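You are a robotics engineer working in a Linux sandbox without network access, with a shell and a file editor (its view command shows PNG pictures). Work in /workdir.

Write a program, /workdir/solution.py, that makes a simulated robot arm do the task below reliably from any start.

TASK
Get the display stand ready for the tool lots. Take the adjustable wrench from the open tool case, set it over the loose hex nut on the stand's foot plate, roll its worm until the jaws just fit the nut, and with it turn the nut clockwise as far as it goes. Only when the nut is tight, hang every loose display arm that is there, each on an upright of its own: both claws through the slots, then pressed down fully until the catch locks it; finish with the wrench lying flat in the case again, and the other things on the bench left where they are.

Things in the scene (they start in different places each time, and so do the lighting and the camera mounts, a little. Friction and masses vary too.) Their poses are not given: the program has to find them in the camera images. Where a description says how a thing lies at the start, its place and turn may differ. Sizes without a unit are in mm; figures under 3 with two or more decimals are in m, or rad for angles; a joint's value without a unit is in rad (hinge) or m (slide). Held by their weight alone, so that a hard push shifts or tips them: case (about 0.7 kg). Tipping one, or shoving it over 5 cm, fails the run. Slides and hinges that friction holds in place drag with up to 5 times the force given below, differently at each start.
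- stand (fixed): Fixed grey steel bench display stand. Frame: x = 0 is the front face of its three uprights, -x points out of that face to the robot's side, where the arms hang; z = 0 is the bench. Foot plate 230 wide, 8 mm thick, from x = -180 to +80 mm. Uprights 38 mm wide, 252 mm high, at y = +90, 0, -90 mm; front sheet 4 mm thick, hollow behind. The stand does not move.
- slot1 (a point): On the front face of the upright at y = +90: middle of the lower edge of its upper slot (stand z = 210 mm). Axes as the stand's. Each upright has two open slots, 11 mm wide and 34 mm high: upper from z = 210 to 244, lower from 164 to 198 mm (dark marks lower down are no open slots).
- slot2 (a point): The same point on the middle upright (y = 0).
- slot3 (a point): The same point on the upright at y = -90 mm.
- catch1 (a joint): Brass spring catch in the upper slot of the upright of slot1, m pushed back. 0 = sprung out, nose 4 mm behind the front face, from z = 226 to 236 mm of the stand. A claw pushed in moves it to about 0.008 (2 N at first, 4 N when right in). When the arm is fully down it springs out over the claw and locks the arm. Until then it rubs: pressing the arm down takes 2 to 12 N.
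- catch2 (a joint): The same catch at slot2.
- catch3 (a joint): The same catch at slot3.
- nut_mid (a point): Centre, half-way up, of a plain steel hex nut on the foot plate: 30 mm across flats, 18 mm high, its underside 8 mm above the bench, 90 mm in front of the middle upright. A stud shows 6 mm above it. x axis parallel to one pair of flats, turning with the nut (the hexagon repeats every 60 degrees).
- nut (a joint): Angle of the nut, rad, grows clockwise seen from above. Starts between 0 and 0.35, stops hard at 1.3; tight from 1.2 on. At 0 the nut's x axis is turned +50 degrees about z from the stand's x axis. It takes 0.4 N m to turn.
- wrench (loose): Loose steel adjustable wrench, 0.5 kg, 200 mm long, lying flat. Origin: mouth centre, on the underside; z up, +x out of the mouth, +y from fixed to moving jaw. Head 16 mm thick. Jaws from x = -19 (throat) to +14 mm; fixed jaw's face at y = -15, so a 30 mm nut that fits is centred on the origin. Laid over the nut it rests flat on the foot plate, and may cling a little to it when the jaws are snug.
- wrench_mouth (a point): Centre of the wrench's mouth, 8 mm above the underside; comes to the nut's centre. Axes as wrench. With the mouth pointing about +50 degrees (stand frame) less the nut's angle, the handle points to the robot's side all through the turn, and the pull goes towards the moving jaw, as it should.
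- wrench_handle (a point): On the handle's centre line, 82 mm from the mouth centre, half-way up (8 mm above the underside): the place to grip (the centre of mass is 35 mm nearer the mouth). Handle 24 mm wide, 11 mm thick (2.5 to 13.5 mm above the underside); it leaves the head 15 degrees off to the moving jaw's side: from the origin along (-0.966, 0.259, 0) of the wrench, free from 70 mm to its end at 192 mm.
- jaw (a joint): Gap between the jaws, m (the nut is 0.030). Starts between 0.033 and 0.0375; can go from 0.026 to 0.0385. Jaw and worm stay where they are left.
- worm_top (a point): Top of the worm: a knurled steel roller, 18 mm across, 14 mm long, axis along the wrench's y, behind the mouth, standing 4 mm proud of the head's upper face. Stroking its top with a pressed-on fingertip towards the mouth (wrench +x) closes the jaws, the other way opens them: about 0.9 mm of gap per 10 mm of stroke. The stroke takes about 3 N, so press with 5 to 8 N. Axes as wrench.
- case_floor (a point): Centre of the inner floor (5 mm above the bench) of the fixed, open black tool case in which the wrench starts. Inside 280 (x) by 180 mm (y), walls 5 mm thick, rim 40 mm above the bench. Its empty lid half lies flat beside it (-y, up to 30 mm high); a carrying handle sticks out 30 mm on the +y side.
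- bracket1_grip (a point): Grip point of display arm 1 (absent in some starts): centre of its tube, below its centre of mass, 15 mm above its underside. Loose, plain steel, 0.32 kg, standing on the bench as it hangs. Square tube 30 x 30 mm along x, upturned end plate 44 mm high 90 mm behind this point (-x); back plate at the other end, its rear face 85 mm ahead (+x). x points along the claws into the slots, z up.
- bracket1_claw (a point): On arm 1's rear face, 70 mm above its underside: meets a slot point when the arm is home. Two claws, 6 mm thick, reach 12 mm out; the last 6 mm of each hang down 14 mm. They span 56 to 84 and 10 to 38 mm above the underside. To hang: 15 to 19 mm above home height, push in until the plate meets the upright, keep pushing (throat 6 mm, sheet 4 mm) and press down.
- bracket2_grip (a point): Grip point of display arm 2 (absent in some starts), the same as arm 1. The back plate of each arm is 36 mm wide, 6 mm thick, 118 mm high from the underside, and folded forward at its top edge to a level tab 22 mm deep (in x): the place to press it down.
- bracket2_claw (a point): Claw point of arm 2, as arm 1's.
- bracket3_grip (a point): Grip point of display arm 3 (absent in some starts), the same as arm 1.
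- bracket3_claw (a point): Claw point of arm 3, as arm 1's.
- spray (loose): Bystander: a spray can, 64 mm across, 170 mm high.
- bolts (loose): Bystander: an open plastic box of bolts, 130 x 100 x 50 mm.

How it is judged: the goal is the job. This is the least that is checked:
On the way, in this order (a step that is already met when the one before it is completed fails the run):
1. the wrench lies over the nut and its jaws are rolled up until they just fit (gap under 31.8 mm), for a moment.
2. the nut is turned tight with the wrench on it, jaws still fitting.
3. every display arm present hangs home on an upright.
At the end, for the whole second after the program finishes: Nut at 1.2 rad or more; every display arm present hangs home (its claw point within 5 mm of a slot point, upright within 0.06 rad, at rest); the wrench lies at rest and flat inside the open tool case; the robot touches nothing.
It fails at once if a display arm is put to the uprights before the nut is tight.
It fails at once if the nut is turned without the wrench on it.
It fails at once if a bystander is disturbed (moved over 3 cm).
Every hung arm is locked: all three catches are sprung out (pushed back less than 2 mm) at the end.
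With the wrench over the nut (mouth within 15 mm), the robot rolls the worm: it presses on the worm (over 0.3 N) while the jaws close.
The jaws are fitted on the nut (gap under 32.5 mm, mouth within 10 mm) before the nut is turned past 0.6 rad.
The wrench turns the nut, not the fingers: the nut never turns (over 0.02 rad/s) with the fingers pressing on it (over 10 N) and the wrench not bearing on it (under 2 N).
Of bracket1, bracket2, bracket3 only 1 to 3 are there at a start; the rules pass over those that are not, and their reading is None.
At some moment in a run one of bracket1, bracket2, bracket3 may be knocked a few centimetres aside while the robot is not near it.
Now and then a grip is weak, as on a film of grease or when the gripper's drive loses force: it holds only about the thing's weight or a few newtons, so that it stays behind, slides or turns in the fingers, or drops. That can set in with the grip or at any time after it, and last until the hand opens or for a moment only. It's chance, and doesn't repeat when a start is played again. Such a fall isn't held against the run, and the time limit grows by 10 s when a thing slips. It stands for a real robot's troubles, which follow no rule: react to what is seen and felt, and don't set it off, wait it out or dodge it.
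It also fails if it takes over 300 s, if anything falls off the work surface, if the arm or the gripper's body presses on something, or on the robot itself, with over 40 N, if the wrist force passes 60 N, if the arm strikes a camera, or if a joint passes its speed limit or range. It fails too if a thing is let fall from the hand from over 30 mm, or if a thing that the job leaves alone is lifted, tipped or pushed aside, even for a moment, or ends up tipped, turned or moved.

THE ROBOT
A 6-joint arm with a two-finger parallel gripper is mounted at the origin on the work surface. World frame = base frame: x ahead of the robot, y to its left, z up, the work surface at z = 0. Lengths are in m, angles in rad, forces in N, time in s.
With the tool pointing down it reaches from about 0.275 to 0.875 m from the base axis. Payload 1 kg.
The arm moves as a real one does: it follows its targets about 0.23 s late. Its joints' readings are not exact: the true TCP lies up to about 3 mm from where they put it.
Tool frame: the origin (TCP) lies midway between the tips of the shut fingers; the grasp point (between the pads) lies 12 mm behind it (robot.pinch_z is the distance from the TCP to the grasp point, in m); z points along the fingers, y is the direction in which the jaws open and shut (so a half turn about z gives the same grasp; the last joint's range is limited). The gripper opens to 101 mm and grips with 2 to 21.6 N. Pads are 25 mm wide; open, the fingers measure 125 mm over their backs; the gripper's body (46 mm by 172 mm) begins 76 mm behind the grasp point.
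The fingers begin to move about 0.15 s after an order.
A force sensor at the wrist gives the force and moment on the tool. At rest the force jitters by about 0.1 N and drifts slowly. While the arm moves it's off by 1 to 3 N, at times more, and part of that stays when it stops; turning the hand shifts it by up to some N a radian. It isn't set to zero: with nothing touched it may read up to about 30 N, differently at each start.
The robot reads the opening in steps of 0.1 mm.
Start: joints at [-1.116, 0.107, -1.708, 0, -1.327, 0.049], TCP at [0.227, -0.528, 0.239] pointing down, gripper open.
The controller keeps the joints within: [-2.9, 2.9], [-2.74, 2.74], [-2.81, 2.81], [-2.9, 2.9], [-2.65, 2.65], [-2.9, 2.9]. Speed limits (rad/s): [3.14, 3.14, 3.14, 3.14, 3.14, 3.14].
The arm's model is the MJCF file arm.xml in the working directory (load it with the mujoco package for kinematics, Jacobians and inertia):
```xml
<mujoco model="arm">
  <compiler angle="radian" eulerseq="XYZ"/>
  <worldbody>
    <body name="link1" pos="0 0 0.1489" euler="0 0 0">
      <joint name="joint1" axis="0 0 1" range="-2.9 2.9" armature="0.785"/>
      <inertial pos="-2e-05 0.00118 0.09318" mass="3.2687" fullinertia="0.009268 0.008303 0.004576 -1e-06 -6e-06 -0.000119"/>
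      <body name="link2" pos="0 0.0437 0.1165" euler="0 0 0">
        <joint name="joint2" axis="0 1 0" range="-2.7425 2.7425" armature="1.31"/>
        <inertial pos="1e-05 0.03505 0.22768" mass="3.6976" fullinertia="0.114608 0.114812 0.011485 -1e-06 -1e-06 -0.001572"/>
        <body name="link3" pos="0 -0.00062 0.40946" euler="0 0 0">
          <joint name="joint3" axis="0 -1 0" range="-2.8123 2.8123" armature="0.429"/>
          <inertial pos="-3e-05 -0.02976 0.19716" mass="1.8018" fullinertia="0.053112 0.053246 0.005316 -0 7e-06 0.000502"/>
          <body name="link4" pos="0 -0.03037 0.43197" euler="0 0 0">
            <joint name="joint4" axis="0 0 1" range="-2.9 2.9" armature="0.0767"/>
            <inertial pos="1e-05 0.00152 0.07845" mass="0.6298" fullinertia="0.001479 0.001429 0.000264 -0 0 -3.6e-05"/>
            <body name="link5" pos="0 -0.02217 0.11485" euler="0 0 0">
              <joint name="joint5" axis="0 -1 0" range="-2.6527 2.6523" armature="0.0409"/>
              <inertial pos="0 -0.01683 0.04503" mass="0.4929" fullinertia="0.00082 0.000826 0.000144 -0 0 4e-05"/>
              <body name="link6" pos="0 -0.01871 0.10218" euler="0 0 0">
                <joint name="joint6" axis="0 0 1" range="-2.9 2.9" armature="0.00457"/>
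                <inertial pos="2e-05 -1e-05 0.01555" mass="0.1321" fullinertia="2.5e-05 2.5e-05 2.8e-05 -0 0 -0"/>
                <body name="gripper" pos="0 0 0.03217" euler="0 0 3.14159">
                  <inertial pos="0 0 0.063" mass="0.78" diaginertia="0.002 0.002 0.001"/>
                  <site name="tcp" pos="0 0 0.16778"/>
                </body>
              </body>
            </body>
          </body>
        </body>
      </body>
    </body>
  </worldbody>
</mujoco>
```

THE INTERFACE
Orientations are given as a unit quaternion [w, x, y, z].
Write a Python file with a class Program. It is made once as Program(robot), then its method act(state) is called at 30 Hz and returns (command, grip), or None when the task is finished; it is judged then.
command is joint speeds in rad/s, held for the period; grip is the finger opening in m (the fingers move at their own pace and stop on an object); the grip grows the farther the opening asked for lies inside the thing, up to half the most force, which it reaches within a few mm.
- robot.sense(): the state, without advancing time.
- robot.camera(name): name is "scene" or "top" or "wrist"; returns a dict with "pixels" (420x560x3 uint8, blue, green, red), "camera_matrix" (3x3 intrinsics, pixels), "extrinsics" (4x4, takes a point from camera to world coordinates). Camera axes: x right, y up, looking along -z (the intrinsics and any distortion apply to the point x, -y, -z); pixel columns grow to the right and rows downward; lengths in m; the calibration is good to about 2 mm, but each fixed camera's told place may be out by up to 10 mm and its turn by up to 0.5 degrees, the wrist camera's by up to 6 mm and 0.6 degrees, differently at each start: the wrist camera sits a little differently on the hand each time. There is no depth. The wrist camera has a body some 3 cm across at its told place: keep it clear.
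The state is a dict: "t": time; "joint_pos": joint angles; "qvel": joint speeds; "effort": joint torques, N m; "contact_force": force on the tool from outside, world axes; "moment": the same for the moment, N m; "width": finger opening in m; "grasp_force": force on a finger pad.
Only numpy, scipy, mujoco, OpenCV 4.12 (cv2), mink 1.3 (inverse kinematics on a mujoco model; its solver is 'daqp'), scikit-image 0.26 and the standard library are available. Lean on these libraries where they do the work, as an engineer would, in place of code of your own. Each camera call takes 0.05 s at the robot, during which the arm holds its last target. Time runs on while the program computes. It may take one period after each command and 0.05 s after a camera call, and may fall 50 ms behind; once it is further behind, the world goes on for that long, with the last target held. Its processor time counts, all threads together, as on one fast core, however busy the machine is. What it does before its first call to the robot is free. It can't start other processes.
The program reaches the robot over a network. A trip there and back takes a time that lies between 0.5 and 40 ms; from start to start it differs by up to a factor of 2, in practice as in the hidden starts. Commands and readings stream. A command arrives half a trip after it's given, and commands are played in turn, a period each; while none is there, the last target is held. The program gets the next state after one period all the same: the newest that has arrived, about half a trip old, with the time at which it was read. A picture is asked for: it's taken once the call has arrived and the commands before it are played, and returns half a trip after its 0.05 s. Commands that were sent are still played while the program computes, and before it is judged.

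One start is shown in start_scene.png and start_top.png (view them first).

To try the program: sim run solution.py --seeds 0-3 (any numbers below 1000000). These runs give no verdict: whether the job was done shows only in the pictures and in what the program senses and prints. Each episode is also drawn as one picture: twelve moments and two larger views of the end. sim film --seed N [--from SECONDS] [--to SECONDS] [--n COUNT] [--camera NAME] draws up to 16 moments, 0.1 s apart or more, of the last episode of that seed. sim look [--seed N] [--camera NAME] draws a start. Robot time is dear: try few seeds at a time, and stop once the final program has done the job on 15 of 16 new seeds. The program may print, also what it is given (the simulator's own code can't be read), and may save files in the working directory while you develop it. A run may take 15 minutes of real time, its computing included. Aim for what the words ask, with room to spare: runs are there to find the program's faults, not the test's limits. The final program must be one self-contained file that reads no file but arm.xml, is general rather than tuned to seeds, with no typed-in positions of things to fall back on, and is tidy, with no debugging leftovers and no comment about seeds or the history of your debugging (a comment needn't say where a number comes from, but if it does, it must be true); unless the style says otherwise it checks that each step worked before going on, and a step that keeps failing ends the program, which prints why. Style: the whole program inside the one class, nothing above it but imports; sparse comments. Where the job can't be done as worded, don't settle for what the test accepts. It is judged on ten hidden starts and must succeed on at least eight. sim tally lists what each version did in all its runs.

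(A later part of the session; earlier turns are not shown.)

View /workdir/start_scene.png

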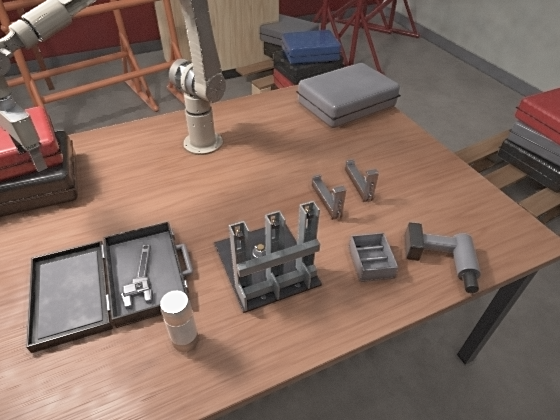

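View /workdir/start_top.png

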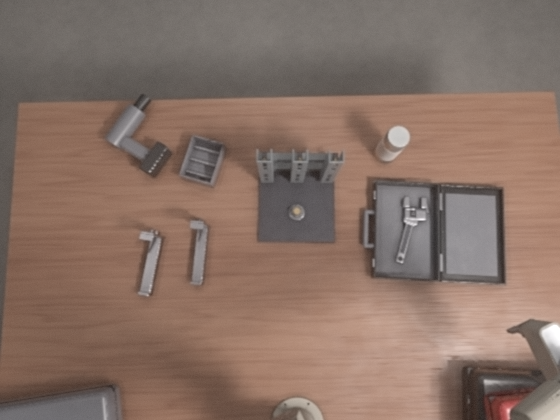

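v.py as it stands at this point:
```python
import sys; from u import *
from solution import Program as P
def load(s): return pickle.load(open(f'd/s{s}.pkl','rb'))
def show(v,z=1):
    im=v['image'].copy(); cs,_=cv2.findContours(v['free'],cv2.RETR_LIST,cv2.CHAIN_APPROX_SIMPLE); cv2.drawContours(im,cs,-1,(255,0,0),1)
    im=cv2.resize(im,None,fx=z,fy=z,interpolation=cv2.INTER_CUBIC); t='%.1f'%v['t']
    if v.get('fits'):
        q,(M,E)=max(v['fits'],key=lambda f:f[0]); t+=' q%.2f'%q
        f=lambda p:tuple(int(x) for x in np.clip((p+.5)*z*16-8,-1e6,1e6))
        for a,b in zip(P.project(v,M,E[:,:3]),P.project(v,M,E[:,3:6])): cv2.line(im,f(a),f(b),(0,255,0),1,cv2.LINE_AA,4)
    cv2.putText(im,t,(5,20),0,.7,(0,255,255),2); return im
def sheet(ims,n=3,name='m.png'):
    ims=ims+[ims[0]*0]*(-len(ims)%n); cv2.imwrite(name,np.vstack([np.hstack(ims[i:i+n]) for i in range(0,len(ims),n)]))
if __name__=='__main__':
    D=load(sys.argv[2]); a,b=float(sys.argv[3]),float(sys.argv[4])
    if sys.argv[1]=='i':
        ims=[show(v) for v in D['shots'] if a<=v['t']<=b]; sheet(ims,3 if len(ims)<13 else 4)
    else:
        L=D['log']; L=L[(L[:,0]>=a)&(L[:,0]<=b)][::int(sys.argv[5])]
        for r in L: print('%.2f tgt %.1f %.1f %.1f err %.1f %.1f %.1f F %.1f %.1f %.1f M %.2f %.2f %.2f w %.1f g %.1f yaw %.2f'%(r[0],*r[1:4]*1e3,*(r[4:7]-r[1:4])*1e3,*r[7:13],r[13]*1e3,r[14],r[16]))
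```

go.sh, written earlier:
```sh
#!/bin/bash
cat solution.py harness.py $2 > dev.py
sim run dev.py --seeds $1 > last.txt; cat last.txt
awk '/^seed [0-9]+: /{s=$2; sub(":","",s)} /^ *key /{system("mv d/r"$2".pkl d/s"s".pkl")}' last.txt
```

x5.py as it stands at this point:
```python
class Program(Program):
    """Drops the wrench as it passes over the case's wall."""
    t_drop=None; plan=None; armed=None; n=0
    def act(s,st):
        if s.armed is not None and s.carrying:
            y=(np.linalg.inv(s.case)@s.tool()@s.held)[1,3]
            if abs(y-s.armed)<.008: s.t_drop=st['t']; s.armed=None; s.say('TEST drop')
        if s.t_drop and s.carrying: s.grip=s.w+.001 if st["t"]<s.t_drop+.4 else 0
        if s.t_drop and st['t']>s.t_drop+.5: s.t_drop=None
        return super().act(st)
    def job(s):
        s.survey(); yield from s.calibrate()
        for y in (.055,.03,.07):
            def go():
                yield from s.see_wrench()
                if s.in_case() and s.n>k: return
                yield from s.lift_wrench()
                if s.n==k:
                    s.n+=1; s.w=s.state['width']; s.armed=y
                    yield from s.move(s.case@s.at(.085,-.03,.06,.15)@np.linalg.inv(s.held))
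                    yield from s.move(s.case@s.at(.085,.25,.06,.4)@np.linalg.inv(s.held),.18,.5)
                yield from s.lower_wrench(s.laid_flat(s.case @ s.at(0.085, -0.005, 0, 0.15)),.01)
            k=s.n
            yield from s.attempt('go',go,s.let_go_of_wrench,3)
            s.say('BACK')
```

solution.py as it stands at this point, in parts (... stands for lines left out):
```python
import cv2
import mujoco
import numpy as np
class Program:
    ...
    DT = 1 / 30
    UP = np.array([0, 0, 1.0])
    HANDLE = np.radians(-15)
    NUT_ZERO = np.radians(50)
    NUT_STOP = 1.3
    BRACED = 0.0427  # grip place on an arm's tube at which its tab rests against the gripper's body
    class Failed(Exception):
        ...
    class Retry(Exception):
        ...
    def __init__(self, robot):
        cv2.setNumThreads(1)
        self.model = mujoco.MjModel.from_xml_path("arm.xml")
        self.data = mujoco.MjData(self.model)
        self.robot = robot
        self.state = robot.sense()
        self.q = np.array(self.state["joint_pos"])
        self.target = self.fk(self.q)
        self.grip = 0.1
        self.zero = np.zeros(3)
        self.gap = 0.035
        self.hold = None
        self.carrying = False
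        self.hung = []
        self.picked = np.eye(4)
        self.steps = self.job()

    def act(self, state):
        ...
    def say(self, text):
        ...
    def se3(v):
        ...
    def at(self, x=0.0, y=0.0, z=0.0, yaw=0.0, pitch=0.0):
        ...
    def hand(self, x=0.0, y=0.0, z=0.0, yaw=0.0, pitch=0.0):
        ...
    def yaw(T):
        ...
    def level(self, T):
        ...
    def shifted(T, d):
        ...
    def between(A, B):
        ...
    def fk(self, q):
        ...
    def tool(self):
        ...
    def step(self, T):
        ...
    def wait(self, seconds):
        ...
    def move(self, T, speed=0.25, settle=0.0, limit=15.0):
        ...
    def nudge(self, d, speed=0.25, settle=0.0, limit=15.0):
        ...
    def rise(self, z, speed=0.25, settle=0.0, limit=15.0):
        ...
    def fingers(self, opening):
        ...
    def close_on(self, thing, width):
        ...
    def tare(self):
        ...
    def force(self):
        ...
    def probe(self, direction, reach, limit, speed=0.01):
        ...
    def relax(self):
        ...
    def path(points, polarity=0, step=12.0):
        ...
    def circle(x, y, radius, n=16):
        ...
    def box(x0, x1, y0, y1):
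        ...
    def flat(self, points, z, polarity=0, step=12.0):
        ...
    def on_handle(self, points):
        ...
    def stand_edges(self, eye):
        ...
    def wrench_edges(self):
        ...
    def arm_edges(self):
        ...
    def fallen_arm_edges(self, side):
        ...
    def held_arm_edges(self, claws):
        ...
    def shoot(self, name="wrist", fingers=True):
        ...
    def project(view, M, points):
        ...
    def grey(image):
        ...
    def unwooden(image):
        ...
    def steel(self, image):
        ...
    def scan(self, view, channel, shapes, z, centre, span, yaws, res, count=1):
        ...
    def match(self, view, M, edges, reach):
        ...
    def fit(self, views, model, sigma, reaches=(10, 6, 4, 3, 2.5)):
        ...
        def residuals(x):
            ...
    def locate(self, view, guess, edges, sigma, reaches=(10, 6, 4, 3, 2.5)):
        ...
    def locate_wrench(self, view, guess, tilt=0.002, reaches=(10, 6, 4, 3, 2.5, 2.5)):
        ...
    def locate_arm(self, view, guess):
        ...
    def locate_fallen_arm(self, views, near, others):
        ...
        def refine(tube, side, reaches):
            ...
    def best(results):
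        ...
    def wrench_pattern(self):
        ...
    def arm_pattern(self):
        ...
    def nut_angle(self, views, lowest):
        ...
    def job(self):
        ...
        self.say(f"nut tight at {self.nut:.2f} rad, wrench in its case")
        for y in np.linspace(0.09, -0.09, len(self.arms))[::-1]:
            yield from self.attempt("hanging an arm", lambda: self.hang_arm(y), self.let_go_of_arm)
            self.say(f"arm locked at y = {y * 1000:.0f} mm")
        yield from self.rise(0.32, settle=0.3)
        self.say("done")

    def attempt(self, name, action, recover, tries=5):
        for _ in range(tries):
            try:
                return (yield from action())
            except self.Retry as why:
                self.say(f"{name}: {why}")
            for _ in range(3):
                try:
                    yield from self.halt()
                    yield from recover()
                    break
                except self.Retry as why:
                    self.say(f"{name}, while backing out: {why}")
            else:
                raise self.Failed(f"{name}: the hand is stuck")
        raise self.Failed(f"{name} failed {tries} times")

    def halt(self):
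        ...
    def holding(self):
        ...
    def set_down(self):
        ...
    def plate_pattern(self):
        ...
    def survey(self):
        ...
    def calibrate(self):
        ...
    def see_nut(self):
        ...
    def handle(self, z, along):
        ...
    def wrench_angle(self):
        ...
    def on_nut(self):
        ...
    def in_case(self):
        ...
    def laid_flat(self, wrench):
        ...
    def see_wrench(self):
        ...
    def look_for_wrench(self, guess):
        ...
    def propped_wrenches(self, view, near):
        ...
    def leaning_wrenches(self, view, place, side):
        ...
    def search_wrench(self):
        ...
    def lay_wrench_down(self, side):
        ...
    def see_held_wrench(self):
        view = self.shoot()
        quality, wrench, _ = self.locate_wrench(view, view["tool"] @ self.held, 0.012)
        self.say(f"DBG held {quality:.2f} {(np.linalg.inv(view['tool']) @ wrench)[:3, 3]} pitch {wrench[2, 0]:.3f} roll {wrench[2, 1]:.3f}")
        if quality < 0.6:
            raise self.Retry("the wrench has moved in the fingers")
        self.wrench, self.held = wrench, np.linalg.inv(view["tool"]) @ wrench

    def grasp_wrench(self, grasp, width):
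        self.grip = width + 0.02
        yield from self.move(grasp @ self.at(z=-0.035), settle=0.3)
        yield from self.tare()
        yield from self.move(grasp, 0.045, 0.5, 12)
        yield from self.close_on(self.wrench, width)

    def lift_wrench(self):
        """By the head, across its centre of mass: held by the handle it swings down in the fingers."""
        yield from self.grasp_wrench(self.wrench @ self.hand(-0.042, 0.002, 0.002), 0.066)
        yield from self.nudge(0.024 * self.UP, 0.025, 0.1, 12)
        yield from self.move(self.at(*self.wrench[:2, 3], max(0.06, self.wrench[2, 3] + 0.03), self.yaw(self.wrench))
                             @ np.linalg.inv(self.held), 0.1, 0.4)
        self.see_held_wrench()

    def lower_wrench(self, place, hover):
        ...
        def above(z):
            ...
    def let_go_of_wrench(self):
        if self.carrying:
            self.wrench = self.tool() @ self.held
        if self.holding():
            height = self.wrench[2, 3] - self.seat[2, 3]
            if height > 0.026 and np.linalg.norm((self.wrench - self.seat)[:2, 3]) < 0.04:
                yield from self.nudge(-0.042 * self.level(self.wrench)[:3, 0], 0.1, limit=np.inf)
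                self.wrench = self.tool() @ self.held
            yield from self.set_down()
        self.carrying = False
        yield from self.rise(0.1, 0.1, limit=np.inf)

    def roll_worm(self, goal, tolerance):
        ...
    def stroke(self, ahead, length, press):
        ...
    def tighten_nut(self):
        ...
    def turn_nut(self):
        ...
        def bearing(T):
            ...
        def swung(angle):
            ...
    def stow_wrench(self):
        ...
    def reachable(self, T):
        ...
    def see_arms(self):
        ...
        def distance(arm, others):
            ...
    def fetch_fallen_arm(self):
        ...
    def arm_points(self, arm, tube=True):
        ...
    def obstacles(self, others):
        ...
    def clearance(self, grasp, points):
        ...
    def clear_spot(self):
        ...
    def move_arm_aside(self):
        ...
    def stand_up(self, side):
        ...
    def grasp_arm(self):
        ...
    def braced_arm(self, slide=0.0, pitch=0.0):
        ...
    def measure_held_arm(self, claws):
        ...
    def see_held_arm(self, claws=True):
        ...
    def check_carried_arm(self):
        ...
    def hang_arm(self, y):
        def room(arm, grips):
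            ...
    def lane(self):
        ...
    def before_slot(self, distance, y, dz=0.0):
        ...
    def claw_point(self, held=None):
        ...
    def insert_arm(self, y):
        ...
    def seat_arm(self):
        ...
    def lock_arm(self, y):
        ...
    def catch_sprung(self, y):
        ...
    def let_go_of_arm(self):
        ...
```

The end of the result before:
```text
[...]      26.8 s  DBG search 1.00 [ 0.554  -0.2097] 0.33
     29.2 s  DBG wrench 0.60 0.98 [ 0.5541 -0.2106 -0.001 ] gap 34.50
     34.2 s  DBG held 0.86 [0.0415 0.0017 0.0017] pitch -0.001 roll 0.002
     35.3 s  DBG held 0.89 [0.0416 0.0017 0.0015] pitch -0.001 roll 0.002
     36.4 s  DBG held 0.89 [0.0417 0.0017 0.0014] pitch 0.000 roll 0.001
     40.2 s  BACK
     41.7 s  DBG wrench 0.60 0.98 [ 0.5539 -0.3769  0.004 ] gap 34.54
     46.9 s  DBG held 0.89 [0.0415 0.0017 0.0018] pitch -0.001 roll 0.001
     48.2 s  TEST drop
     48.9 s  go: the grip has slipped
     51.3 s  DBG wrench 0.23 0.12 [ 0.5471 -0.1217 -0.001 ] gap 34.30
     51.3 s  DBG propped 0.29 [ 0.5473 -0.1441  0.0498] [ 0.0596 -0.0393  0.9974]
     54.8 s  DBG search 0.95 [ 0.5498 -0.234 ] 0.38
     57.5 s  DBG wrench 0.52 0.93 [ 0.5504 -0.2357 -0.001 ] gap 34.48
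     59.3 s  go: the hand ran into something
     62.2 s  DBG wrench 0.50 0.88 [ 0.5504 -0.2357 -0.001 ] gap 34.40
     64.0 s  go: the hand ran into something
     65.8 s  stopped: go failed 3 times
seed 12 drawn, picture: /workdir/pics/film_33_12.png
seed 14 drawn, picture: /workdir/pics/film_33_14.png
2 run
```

```bash
cd /workdir && python v.py l 14 57 61 3; python v.py l 12 85 88 4; python - <<'E'
from v import *
ims=[show(v) for s,a,b in ((14,54,63),(12,81,91)) for v in load(s)['shots'] if a<=v['t']<=b]; sheet(ims)
E
sim film --seed 14 --from 58.5 --to 60 --n 8
```

View /workdir/m.png

```text
57.00 tgt 450.5 -245.9 64.0 err 0.6 0.7 9.4 F 0.4 -0.5 -0.2 M -0.14 0.04 -0.24 w 99.9 g 0.0 yaw 0.12
57.10 tgt 450.5 -245.9 64.0 err -0.2 0.7 3.7 F 0.3 0.3 -0.4 M -0.14 0.06 -0.22 w 99.9 g 0.0 yaw 0.12
57.20 tgt 450.5 -245.9 64.0 err 0.5 0.2 2.1 F -0.2 -0.2 0.2 M -0.13 0.04 -0.23 w 99.9 g 0.0 yaw 0.12
57.30 tgt 450.5 -245.9 64.0 err 0.6 -0.0 1.3 F 0.1 0.1 -0.3 M -0.14 0.04 -0.24 w 99.9 g 0.0 yaw 0.12
57.40 tgt 450.5 -245.9 64.0 err 0.4 -0.0 0.8 F -0.0 0.2 0.2 M -0.14 0.05 -0.23 w 99.9 g 0.0 yaw 0.12
57.50 tgt 450.6 -245.9 63.9 err 0.2 -0.1 0.6 F -0.0 0.2 0.5 M -0.13 0.05 -0.23 w 99.9 g 0.0 yaw 0.12
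57.94 tgt 456.7 -246.3 61.1 err -6.2 0.4 2.9 F -0.1 0.1 0.3 M -0.13 0.05 -0.23 w 99.9 g 0.0 yaw 0.15
58.04 tgt 473.6 -247.4 53.2 err -23.0 1.4 10.6 F 0.5 -0.1 0.6 M -0.13 0.05 -0.24 w 99.5 g 0.0 yaw 0.22
58.14 tgt 494.1 -248.6 43.7 err -41.5 2.5 17.9 F -0.6 0.3 0.5 M -0.14 0.11 -0.23 w 89.7 g 0.0 yaw 0.31
58.24 tgt 507.8 -249.5 37.4 err -44.8 2.4 19.9 F -0.9 0.4 0.6 M -0.13 0.08 -0.24 w 86.5 g 0.0 yaw 0.37
58.34 tgt 510.7 -249.6 36.0 err -32.3 1.4 14.2 F -0.5 2.0 0.6 M -0.14 0.03 -0.24 w 86.0 g 0.0 yaw 0.38
58.44 tgt 510.7 -249.6 36.0 err -18.0 0.7 6.5 F -0.1 0.1 -0.9 M -0.13 -0.02 -0.23 w 86.0 g 0.0 yaw 0.38
58.54 tgt 510.7 -249.6 36.0 err -10.9 0.4 2.8 F -4.8 0.8 4.6 M -0.29 0.74 -0.39 w 86.0 g 1.9 yaw 0.38
58.64 tgt 510.7 -249.6 36.0 err -7.5 -0.7 2.5 F -6.9 0.9 9.1 M -0.35 1.20 -0.51 w 86.0 g 4.6 yaw 0.38
58.74 tgt 510.7 -249.6 36.0 err -7.6 -0.9 2.6 F -9.4 1.0 12.2 M -0.37 1.64 -0.60 w 85.9 g 6.0 yaw 0.38
58.84 tgt 510.7 -249.6 36.0 err -5.7 -1.4 2.5 F -7.6 0.5 10.0 M -0.39 1.33 -0.54 w 85.9 g 5.2 yaw 0.38
58.94 tgt 510.7 -249.6 35.4 err -4.5 -1.7 3.1 F 1.5 -0.0 -1.3 M -0.40 1.23 -0.53 w 85.9 g 5.0 yaw 0.38
59.04 tgt 510.7 -249.6 32.0 err -4.5 -1.7 6.5 F 1.2 -0.3 -1.0 M -0.41 1.29 -0.55 w 85.9 g 5.1 yaw 0.38
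59.14 tgt 510.7 -249.6 25.4 err -4.5 -1.7 13.0 F 0.7 0.1 0.3 M -0.40 1.37 -0.56 w 85.9 g 5.8 yaw 0.38
59.24 tgt 510.7 -249.6 17.1 err -4.4 -1.7 21.2 F -1.2 1.3 5.2 M -0.32 1.64 -0.60 w 85.9 g 8.1 yaw 0.38
59.34 tgt 510.7 -249.6 11.7 err -4.2 -1.7 26.4 F -5.4 4.0 14.4 M -0.14 2.21 -0.69 w 85.9 g 12.7 yaw 0.38
59.44 tgt 510.0 -249.9 16.2 err -3.2 -1.4 21.8 F -10.8 8.2 26.9 M 0.12 3.06 -0.84 w 85.9 g 19.2 yaw 0.38
59.54 tgt 508.3 -250.6 26.8 err -1.3 -0.8 11.0 F -14.6 10.8 36.5 M 0.33 3.76 -0.96 w 85.8 g 23.8 yaw 0.38
59.64 tgt 506.8 -251.2 35.9 err 0.2 -0.2 1.8 F -14.8 10.7 35.3 M 0.34 3.79 -0.97 w 85.8 g 23.1 yaw 0.38
59.74 tgt 506.5 -251.3 38.1 err 0.3 -0.1 -0.4 F -9.9 7.1 22.4 M 0.23 3.00 -0.81 w 85.8 g 16.7 yaw 0.38
59.84 tgt 506.5 -251.3 38.1 err -0.1 -0.1 -0.1 F -2.8 3.9 8.0 M 0.05 1.90 -0.62 w 85.9 g 9.5 yaw 0.38
59.94 tgt 506.5 -251.3 38.1 err -0.4 -0.2 0.1 F 1.6 1.5 -0.5 M -0.08 1.17 -0.47 w 85.9 g 5.2 yaw 0.38
60.04 tgt 506.5 -251.3 38.1 err -0.5 -0.3 0.2 F 3.4 0.3 -4.5 M -0.15 0.81 -0.40 w 85.9 g 3.4 yaw 0.38
60.14 tgt 506.5 -251.3 38.1 err -0.6 -0.3 0.3 F 4.8 -0.3 -5.9 M -0.17 0.67 -0.38 w 86.0 g 2.7 yaw 0.38
60.24 tgt 506.5 -251.3 38.1 err -0.6 -0.3 0.3 F 4.8 -0.3 -6.3 M -0.19 0.62 -0.36 w 86.0 g 2.4 yaw 0.38
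60.34 tgt 506.5 -251.3 38.1 err -0.7 -0.3 0.3 F 4.9 -0.4 -6.3 M -0.21 0.63 -0.37 w 86.0 g 2.5 yaw 0.38
60.44 tgt 506.5 -251.3 38.1 err -0.7 -0.3 0.3 F 4.8 -0.7 -6.3 M -0.24 0.65 -0.38 w 86.0 g 2.6 yaw 0.38
60.54 tgt 506.5 -251.3 40.3 err -0.7 -0.3 -1.9 F 4.8 -0.6 -6.3 M -0.24 0.63 -0.38 w 86.0 g 2.5 yaw 0.38
60.64 tgt 506.5 -251.3 51.1 err -0.7 -0.3 -12.7 F 4.8 -0.6 -6.5 M -0.24 0.63 -0.38 w 86.0 g 2.4 yaw 0.38
60.74 tgt 506.5 -251.3 69.1 err 0.6 -0.3 -30.6 F 8.1 -1.6 -11.0 M -0.20 0.11 -0.26 w 86.0 g 0.3 yaw 0.38
60.84 tgt 506.5 -251.3 87.0 err -1.6 1.5 -44.7 F 7.8 -0.9 -12.4 M -0.09 0.07 -0.24 w 86.0 g 0.0 yaw 0.38
60.94 tgt 506.5 -251.3 97.8 err -1.4 1.3 -43.3 F 8.2 -1.6 -11.0 M -0.12 0.02 -0.23 w 86.0 g 0.0 yaw 0.38
85.00 tgt 493.6 -181.7 62.1 err -2.7 0.8 1.5 F -0.4 -0.1 -0.0 M -0.95 0.34 0.12 w 99.9 g 0.0 yaw -0.12
85.13 tgt 512.8 -187.2 52.8 err -21.9 6.3 10.7 F -0.6 -0.0 0.4 M -0.96 0.34 0.12 w 99.8 g 0.0 yaw -0.03
85.27 tgt 537.7 -194.4 40.6 err -43.0 12.4 19.7 F -1.7 0.5 0.5 M -0.94 0.37 0.10 w 88.1 g 0.0 yaw 0.08
85.40 tgt 547.9 -197.4 35.6 err -36.8 10.3 17.4 F -0.4 0.4 0.2 M -0.96 0.34 0.05 w 86.1 g 0.0 yaw 0.13
85.53 tgt 548.0 -197.4 35.6 err -18.2 4.4 7.1 F 0.5 -0.6 0.2 M -0.98 0.26 -0.01 w 86.0 g 0.0 yaw 0.13
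85.67 tgt 548.0 -197.4 35.6 err -7.7 1.3 0.6 F 0.4 0.4 -0.5 M -1.00 0.28 -0.04 w 86.0 g 0.0 yaw 0.13
85.80 tgt 548.0 -197.4 35.6 err -3.2 0.3 -0.6 F -0.1 -0.4 -0.1 M -0.96 0.30 -0.06 w 86.0 g 0.0 yaw 0.13
85.93 tgt 548.0 -197.4 35.6 err -1.0 -0.0 0.0 F -0.2 -0.4 0.2 M -0.98 0.30 -0.06 w 86.0 g 0.0 yaw 0.13
86.07 tgt 548.0 -197.4 34.2 err -0.4 0.0 1.6 F -0.0 0.4 -0.1 M -0.97 0.29 -0.06 w 86.0 g 0.0 yaw 0.13
86.20 tgt 548.0 -197.4 27.4 err -0.0 0.0 8.2 F 0.0 0.2 -0.1 M -0.98 0.29 -0.06 w 86.0 g 0.0 yaw 0.13
86.33 tgt 548.0 -197.4 16.6 err 0.5 -0.1 17.4 F -0.1 0.5 0.3 M -0.97 0.30 -0.06 w 86.0 g 0.0 yaw 0.13
86.47 tgt 548.0 -197.4 6.5 err 1.6 -0.5 22.2 F 0.7 -0.3 0.2 M -0.97 0.30 -0.07 w 86.0 g 0.0 yaw 0.13
86.60 tgt 548.0 -197.4 1.2 err 0.8 -0.2 17.6 F 0.7 1.1 -0.1 M -0.99 0.30 -0.07 w 86.0 g 0.0 yaw 0.13
86.73 tgt 548.0 -197.4 0.6 err -0.3 0.1 8.3 F 0.1 0.2 -0.6 M -0.98 0.30 -0.07 w 86.0 g 0.0 yaw 0.13
86.87 tgt 548.0 -197.4 0.6 err 0.6 -0.3 6.3 F -1.9 0.4 8.3 M -0.55 0.80 0.04 w 86.0 g 4.0 yaw 0.13
87.00 tgt 548.0 -197.4 0.6 err 0.7 -0.3 6.2 F -3.5 1.3 11.8 M -0.26 1.07 0.07 w 86.0 g 5.9 yaw 0.13
87.13 tgt 548.3 -197.6 3.7 err 0.4 -0.2 3.1 F -4.0 1.6 12.9 M -0.17 1.15 0.10 w 86.0 g 6.4 yaw 0.13
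87.27 tgt 548.6 -197.7 6.8 err 0.0 -0.0 0.0 F -3.8 1.4 12.7 M -0.19 1.15 0.09 w 86.0 g 6.3 yaw 0.13
87.40 tgt 548.6 -197.7 6.8 err -0.0 -0.0 0.0 F -2.6 0.9 8.2 M -0.50 0.87 0.04 w 86.0 g 4.1 yaw 0.13
87.53 tgt 548.6 -197.7 6.8 err -0.1 -0.0 0.1 F -1.6 0.5 5.2 M -0.73 0.62 -0.00 w 86.0 g 2.5 yaw 0.13
87.67 tgt 548.6 -197.7 6.8 err -0.2 -0.0 0.1 F -1.2 0.5 4.4 M -0.78 0.57 -0.02 w 86.0 g 2.1 yaw 0.13
87.80 tgt 548.6 -197.7 6.8 err -0.2 -0.0 0.1 F -1.2 0.2 4.1 M -0.78 0.57 -0.01 w 86.0 g 2.1 yaw 0.13
87.93 tgt 548.6 -197.7 6.8 err -0.2 -0.0 0.1 F -1.2 0.3 4.5 M -0.78 0.59 -0.00 w 86.0 g 2.1 yaw 0.13
picture: /workdir/pics/part_3_14.png
```

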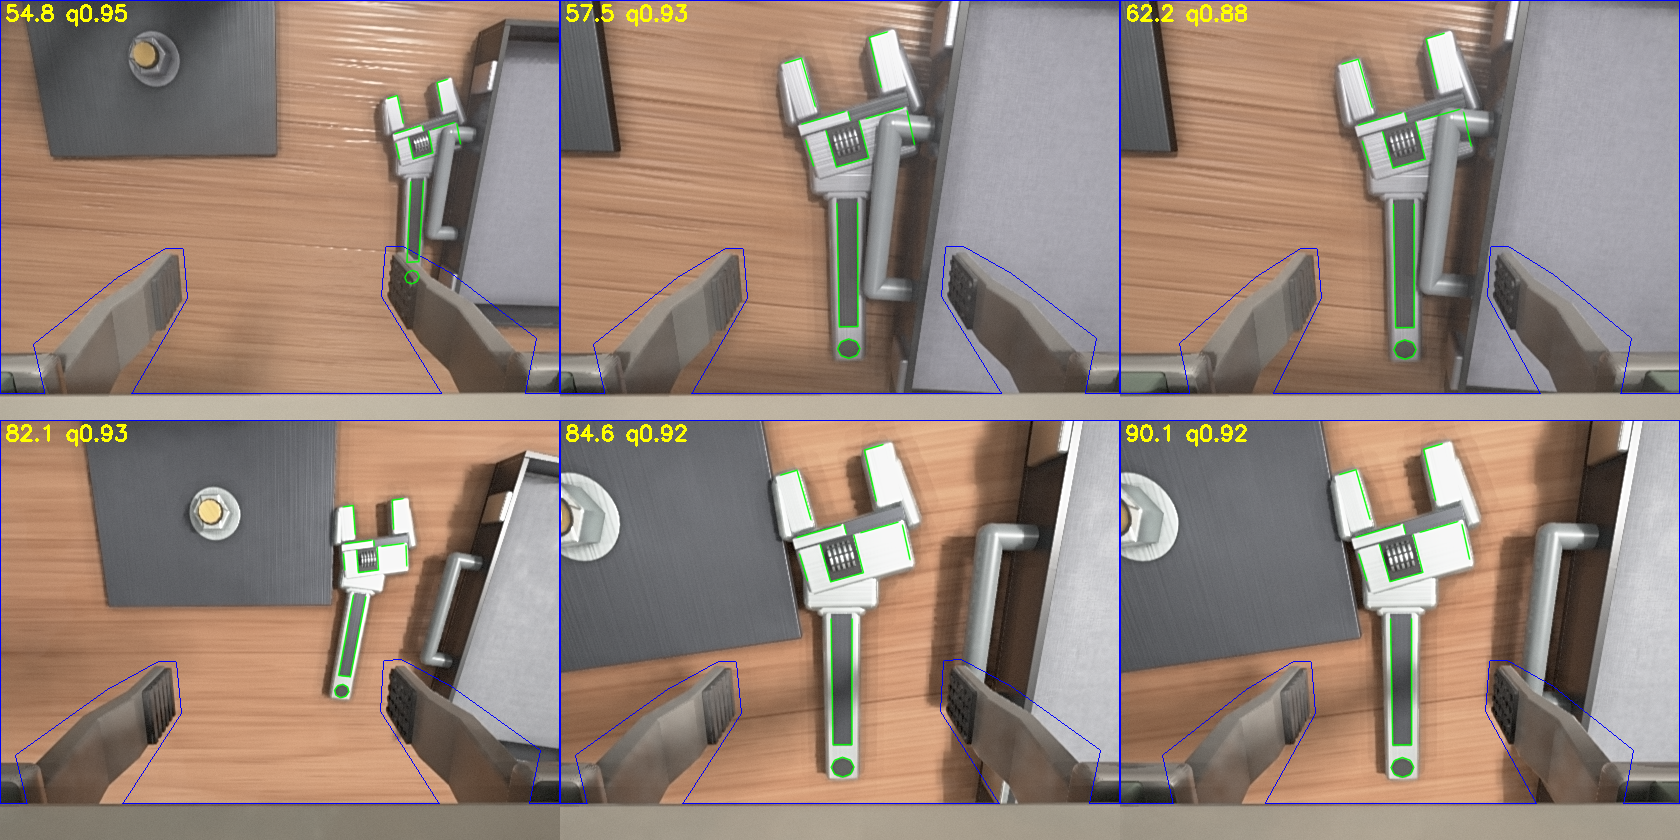

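```bash
cd /workdir && python - <<'E'
s=open('solution.py').read()
a=s.index("    def grasp_wrench(self, grasp, width):"); b=s.index("        yield from self.nudge(0.024 * self.UP, 0.025, 0.1, 12)")
s=s[:a]+'''    def straddle(self, grasp, width):
        self.grip = width + 0.02
        yield from self.move(grasp @ self.at(z=-0.048), settle=0.4)
        yield from self.tare()
        if (yield from self.probe(grasp[:3, 2], 0.047, 8, 0.04)):
            raise self.Retry("something is in the way of the fingers")
        yield from self.move(grasp, settle=0.3, limit=10)

    def grasp_wrench(self, grasp, width):
        yield from self.straddle(grasp, width)
        yield from self.close_on(self.wrench, width)

    def drag_wrench_clear(self):
        """By the end of its handle, from a place where the fingers have no room beside its head."""
        yield from self.grasp_wrench(self.handle(0.004, 0.165), 0.024)
        x, y = (np.linalg.inv(self.case) @ self.wrench)[:2, 3]
        for leg in [(0.085 - x, -y)] if y < 0.095 else [(min(-0.045 - x, 0), 0), (0, max(0.19 - y, 0))]:
            yield from self.nudge(self.case[:3, :2] @ leg, 0.05, 0.3)
        self.wrench = self.tool() @ self.held
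        yield from self.fingers(0.044)
        yield from self.see_wrench()

    def lift_wrench(self):
        """By the head, across its centre of mass: held by the handle it swings down in the fingers."""
        if self.wedged and not self.on_nut():
            self.wedged = False
            yield from self.drag_wrench_clear()
        self.wedged = True
        yield from self.straddle(self.wrench @ self.hand(-0.042, 0.002, 0.002), 0.066)
        self.wedged = False
        yield from self.close_on(self.wrench, 0.066)
'''+s[b:]
s=s.replace("        self.carrying = False\n        self.hung = []","        self.carrying = self.wedged = False\n        self.hung = []")
s=s.replace("recover, tries=5","recover, tries=6")
open('solution.py','w').write(s)
E
sed -i 's/for y in (.055,.03,.07):/for y in (.03,.07,.005,.015):/; s/s.let_go_of_wrench,3)/s.let_go_of_wrench,5)/' x5.py; ./go.sh 12,14 x5.py | grep -v "DBG held"
```

```text
seed 12: ran (192.22 s, 16.29 s of it while the program computed)
  peaks (forces smoothed over 0.04 s; joint_speed as a share of its limit): {'wrist_N': 22.35, 'joint_speed': 0.69}
  printed:
    key 45566360
      0.0 s  DBG stand 0.95 wrench 0.52 case 0.70 arms [0.91, 0.91, 0.61]
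     10.4 s  DBG calibrated 0.92 [-3.7274 -0.7884 -1.6415  0.7082  1.7629  7.8106 -0.6098 -2.724  -4.1175  4.3792 -5.9053 -6.105 ] nut 0.33
     13.6 s  DBG wrench 0.62 0.92 [ 0.574  -0.4021  0.0036] gap 33.72
     18.4 s  go: the grip has slipped
     20.9 s  DBG wrench 0.55 0.88 [ 0.5717 -0.4004  0.0035] gap 33.74
     27.8 s  TEST drop
     28.5 s  go: the grip has slipped
     30.8 s  DBG wrench 0.23 0.42 [ 0.572  -0.1458  0.0065] gap 30.42
     30.8 s  DBG propped 0.53 [ 0.5658 -0.1506  0.0359] [-0.0298 -0.2077  0.9777]
     33.5 s  DBG search 0.92 [ 0.5821 -0.2337] 0.15
     35.9 s  DBG wrench 0.59 0.95 [ 0.5819 -0.2349 -0.0014] gap 33.59
     47.5 s  BACK
     49.0 s  DBG wrench 0.64 0.93 [ 0.5614 -0.3777  0.0036] gap 33.68
     56.1 s  TEST drop
     56.8 s  go: the grip has slipped
     59.1 s  DBG wrench 0.21 0.50 [ 0.5606 -0.1452  0.0065] gap 30.05
     59.1 s  DBG propped 0.50 [ 0.5606 -0.1452  0.0065] [0. 0. 1.]
     62.0 s  DBG search 0.95 [ 0.5905 -0.1935] 0.12
     64.4 s  DBG wrench 0.66 0.90 [ 0.5904 -0.1939 -0.0014] gap 33.61
     67.3 s  go: the hand ran into something
     70.5 s  DBG wrench 0.67 0.92 [ 0.5904 -0.1938 -0.0014] gap 33.56
     80.2 s  DBG wrench 0.67 0.88 [ 0.457  -0.1757 -0.0014] gap 33.68
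     92.3 s  BACK
     93.8 s  DBG wrench 0.63 0.93 [ 0.5608 -0.3775  0.0036] gap 33.67
    100.6 s  TEST drop
    101.3 s  go: the grip has slipped
    103.6 s  DBG wrench 0.25 0.56 [ 0.5625 -0.1474  0.0065] gap 31.11
    103.6 s  DBG propped 0.56 [ 0.5625 -0.1474  0.0065] [ 0. -0.  1.]
    106.6 s  DBG search 0.39 [ 0.6505 -0.3124] 0.01
    108.6 s  DBG leaning 0.91 [0.0849 0.0832 0.0307] [-0.1032 -0.847   0.5215]
    119.8 s  DBG wrench 0.55 0.94 [ 0.5752 -0.2452 -0.0015] gap 33.51
    121.8 s  go: something is in the way of the fingers
    124.6 s  DBG wrench 0.63 0.90 [ 0.5751 -0.245  -0.0014] gap 33.61
    135.1 s  DBG wrench 0.66 0.88 [ 0.4559 -0.1796 -0.0014] gap 33.72
    147.5 s  BACK
    149.0 s  DBG wrench 0.64 0.93 [ 0.5608 -0.3774  0.0036] gap 33.68
    156.1 s  TEST drop
    156.8 s  go: the grip has slipped
    159.2 s  DBG wrench 0.23 0.46 [ 0.5721 -0.1463  0.0065] gap 30.79
    159.2 s  DBG propped 0.64 [ 0.5675 -0.152   0.0405] [0.0444 0.0172 0.9989]
    162.6 s  DBG search 0.81 [ 0.5772 -0.2625] 0.10
    165.2 s  DBG wrench 0.34 0.49 [ 0.5802 -0.2608 -0.0015] gap 31.14
    165.2 s  DBG propped 0.92 [ 0.5783 -0.2663  0.0183] [-0.0757 -0.5783  0.8123]
    168.9 s  go: the hand ran into something
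    172.0 s  DBG wrench 0.34 0.51 [ 0.5802 -0.2598 -0.0015] gap 29.97
    172.0 s  DBG propped 0.98 [ 0.5783 -0.266   0.0184] [-0.0732 -0.5724  0.8167]
    175.6 s  go: the hand ran into something
    178.7 s  DBG wrench 0.35 0.51 [ 0.5803 -0.2602 -0.0015] gap 30.51
    178.7 s  DBG propped 0.97 [ 0.5783 -0.2662  0.0189] [-0.0724 -0.5793  0.8119]
    182.4 s  go: the hand ran into something
    185.4 s  DBG wrench 0.34 0.51 [ 0.5803 -0.26   -0.0015] gap 30.46
    185.4 s  DBG propped 0.97 [ 0.5784 -0.2664  0.0209] [-0.0666 -0.5903  0.8044]
    189.0 s  go: the hand ran into something
    190.8 s  stopped: go failed 5 times
seed 14: ran (190.09 s, 25.98 s of it while the program computed)
  peaks (forces smoothed over 0.04 s; joint_speed as a share of its limit): {'wrist_N': 17.26, 'joint_speed': 0.69}
  printed:
    key 39084720
      0.0 s  DBG stand 0.94 wrench 0.68 case 0.79 arms [0.92, 0.59, 0.58]
     10.8 s  DBG calibrated 0.92 [  0.2695  -2.4844  -1.0572   0.7492   0.6558 -14.2057  -2.2456   1.2293  -0.5937   1.1029  -4.9082  -8.016 ] nut 0.25
     14.2 s  DBG wrench 0.61 1.00 [ 0.5624 -0.3986  0.004 ] gap 34.48
     21.1 s  TEST drop
     21.9 s  go: the grip has slipped
     24.2 s  DBG wrench 0.23 0.10 [ 0.5477 -0.1214 -0.001 ] gap 36.94
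     24.2 s  DBG propped 0.19 [ 0.5189 -0.147  -0.0141] [-0.314   0.0955  0.9446]
     27.0 s  DBG search 0.96 [ 0.55   -0.2341] 0.37
     29.4 s  DBG wrench 0.52 0.95 [ 0.5506 -0.2359 -0.001 ] gap 34.47
     31.4 s  go: something is in the way of the fingers
     33.8 s  DBG wrench 0.52 0.92 [ 0.5506 -0.2358 -0.001 ] gap 34.41
     41.4 s  go: the grip has slipped
     46.4 s  DBG wrench 0.25 0.29 [ 0.4249 -0.1879 -0.001 ] gap 38.15
     46.4 s  DBG propped 1.00 [ 0.4241 -0.2293  0.0013] [0.0147 0.0206 0.9997]
     59.0 s  BACK
     60.5 s  DBG wrench 0.61 0.98 [ 0.5537 -0.3775  0.004 ] gap 34.49
     67.5 s  TEST drop
     68.3 s  go: the grip has slipped
     70.6 s  DBG wrench 0.27 0.23 [ 0.5367 -0.1429 -0.001 ] gap 34.40
     70.6 s  DBG propped 0.37 [ 0.5348 -0.1424  0.0051] [-0.1916  0.0043  0.9815]
     73.7 s  DBG search 1.00 [ 0.5529 -0.1891] 0.31
     76.2 s  DBG wrench 0.60 0.98 [ 0.5529 -0.19   -0.001 ] gap 34.43
     88.1 s  BACK
     89.6 s  DBG wrench 0.60 0.98 [ 0.5538 -0.3769  0.004 ] gap 34.51
     96.2 s  TEST drop
     97.0 s  go: the grip has slipped
     99.3 s  DBG wrench 0.22 0.12 [ 0.548  -0.1246 -0.001 ] gap 36.85
     99.3 s  DBG propped 0.17 [ 0.5411 -0.1536  0.03  ] [ 0.3055 -0.0523  0.9508]
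    102.0 s  DBG search 0.24 [ 0.4589 -0.2476] 0.36
    104.0 s  DBG leaning 0.38 [0.161  0.0988 0.0338] [-0.217  -0.7392  0.6376]
    106.4 s  DBG leaning 1.00 [0.0885 0.0597 0.0258] [0.0689 0.5721 0.8173]
    108.9 s  DBG wrench 0.45 0.46 [ 0.5556 -0.3204  0.004 ] gap 31.75
    108.9 s  DBG propped 0.95 [ 0.5552 -0.313   0.0234] [0.0538 0.514  0.8561]
    121.7 s  BACK
    123.2 s  DBG wrench 0.59 1.00 [ 0.5545 -0.377   0.004 ] gap 34.52
    130.0 s  TEST drop
    130.8 s  go: the grip has slipped
    133.1 s  DBG wrench 0.23 0.12 [ 0.5472 -0.1221 -0.001 ] gap 34.81
    133.1 s  DBG propped 0.16 [ 0.5188 -0.1467 -0.0201] [-0.389   0.0778  0.918 ]
    135.9 s  DBG search 0.80 [ 0.5498 -0.2622] 0.25
    138.5 s  DBG wrench 0.27 0.42 [ 0.5537 -0.2627 -0.001 ] gap 33.38
    138.5 s  DBG propped 0.85 [ 0.5524 -0.266   0.0233] [-0.0824 -0.6763  0.732 ]
    142.2 s  go: the hand ran into something
    145.2 s  DBG wrench 0.27 0.44 [ 0.551  -0.2535 -0.001 ] gap 34.24
    145.2 s  DBG propped 0.56 [ 0.5513 -0.25    0.0221] [0.1463 0.0464 0.9881]
    147.8 s  DBG search 0.30 [ 0.6133 -0.27  ] 0.38
    149.9 s  DBG leaning 1.00 [0.0858 0.1045 0.0218] [-0.0831 -0.6614  0.7454]
    161.0 s  DBG wrench 0.27 0.45 [ 0.5454 -0.2222 -0.001 ] gap 32.74
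    161.0 s  DBG propped 0.45 [ 0.5454 -0.2222 -0.001 ] [-0.0001  0.      1.    ]
    163.8 s  DBG leaning 0.34 [0.1325 0.0986 0.0658] [0.0835 0.9225 0.3769]
    163.8 s  go: the wrench is not to be found
    168.2 s  DBG wrench 0.27 0.47 [ 0.5454 -0.2223 -0.001 ] gap 32.80
    168.2 s  DBG propped 0.47 [ 0.5454 -0.2223 -0.001 ] [-0.0001  0.      1.    ]
    171.0 s  DBG search 0.25 [ 0.4764 -0.2569] 0.26
    172.8 s  DBG leaning 0.41 [0.1304 0.1218 0.0079] [-0.1233 -0.9035  0.4104]
    175.3 s  DBG leaning 0.35 [0.09   0.0986 0.062 ] [0.2196 0.6827 0.697 ]
    175.3 s  go: the wrench is not to be found
    179.2 s  DBG wrench 0.25 0.34 [ 0.5462 -0.2266 -0.001 ] gap 36.91
    179.2 s  DBG propped 0.34 [ 0.5462 -0.2266 -0.001 ] [-0.0001  0.      1.    ]
    182.2 s  DBG search 0.24 [ 0.4764 -0.2569] 0.26
    184.2 s  DBG leaning 0.42 [0.1195 0.1358 0.0425] [-0.1498 -0.9401  0.3061]
    186.8 s  DBG leaning 0.30 [0.0798 0.0974 0.0543] [0.2285 0.5611 0.7956]
    186.8 s  go: the wrench is not to be found
    188.8 s  stopped: go failed 5 times
seed 12 drawn, picture: /workdir/pics/film_35_12.png
seed 14 drawn, picture: /workdir/pics/film_35_14.png
2 run
```

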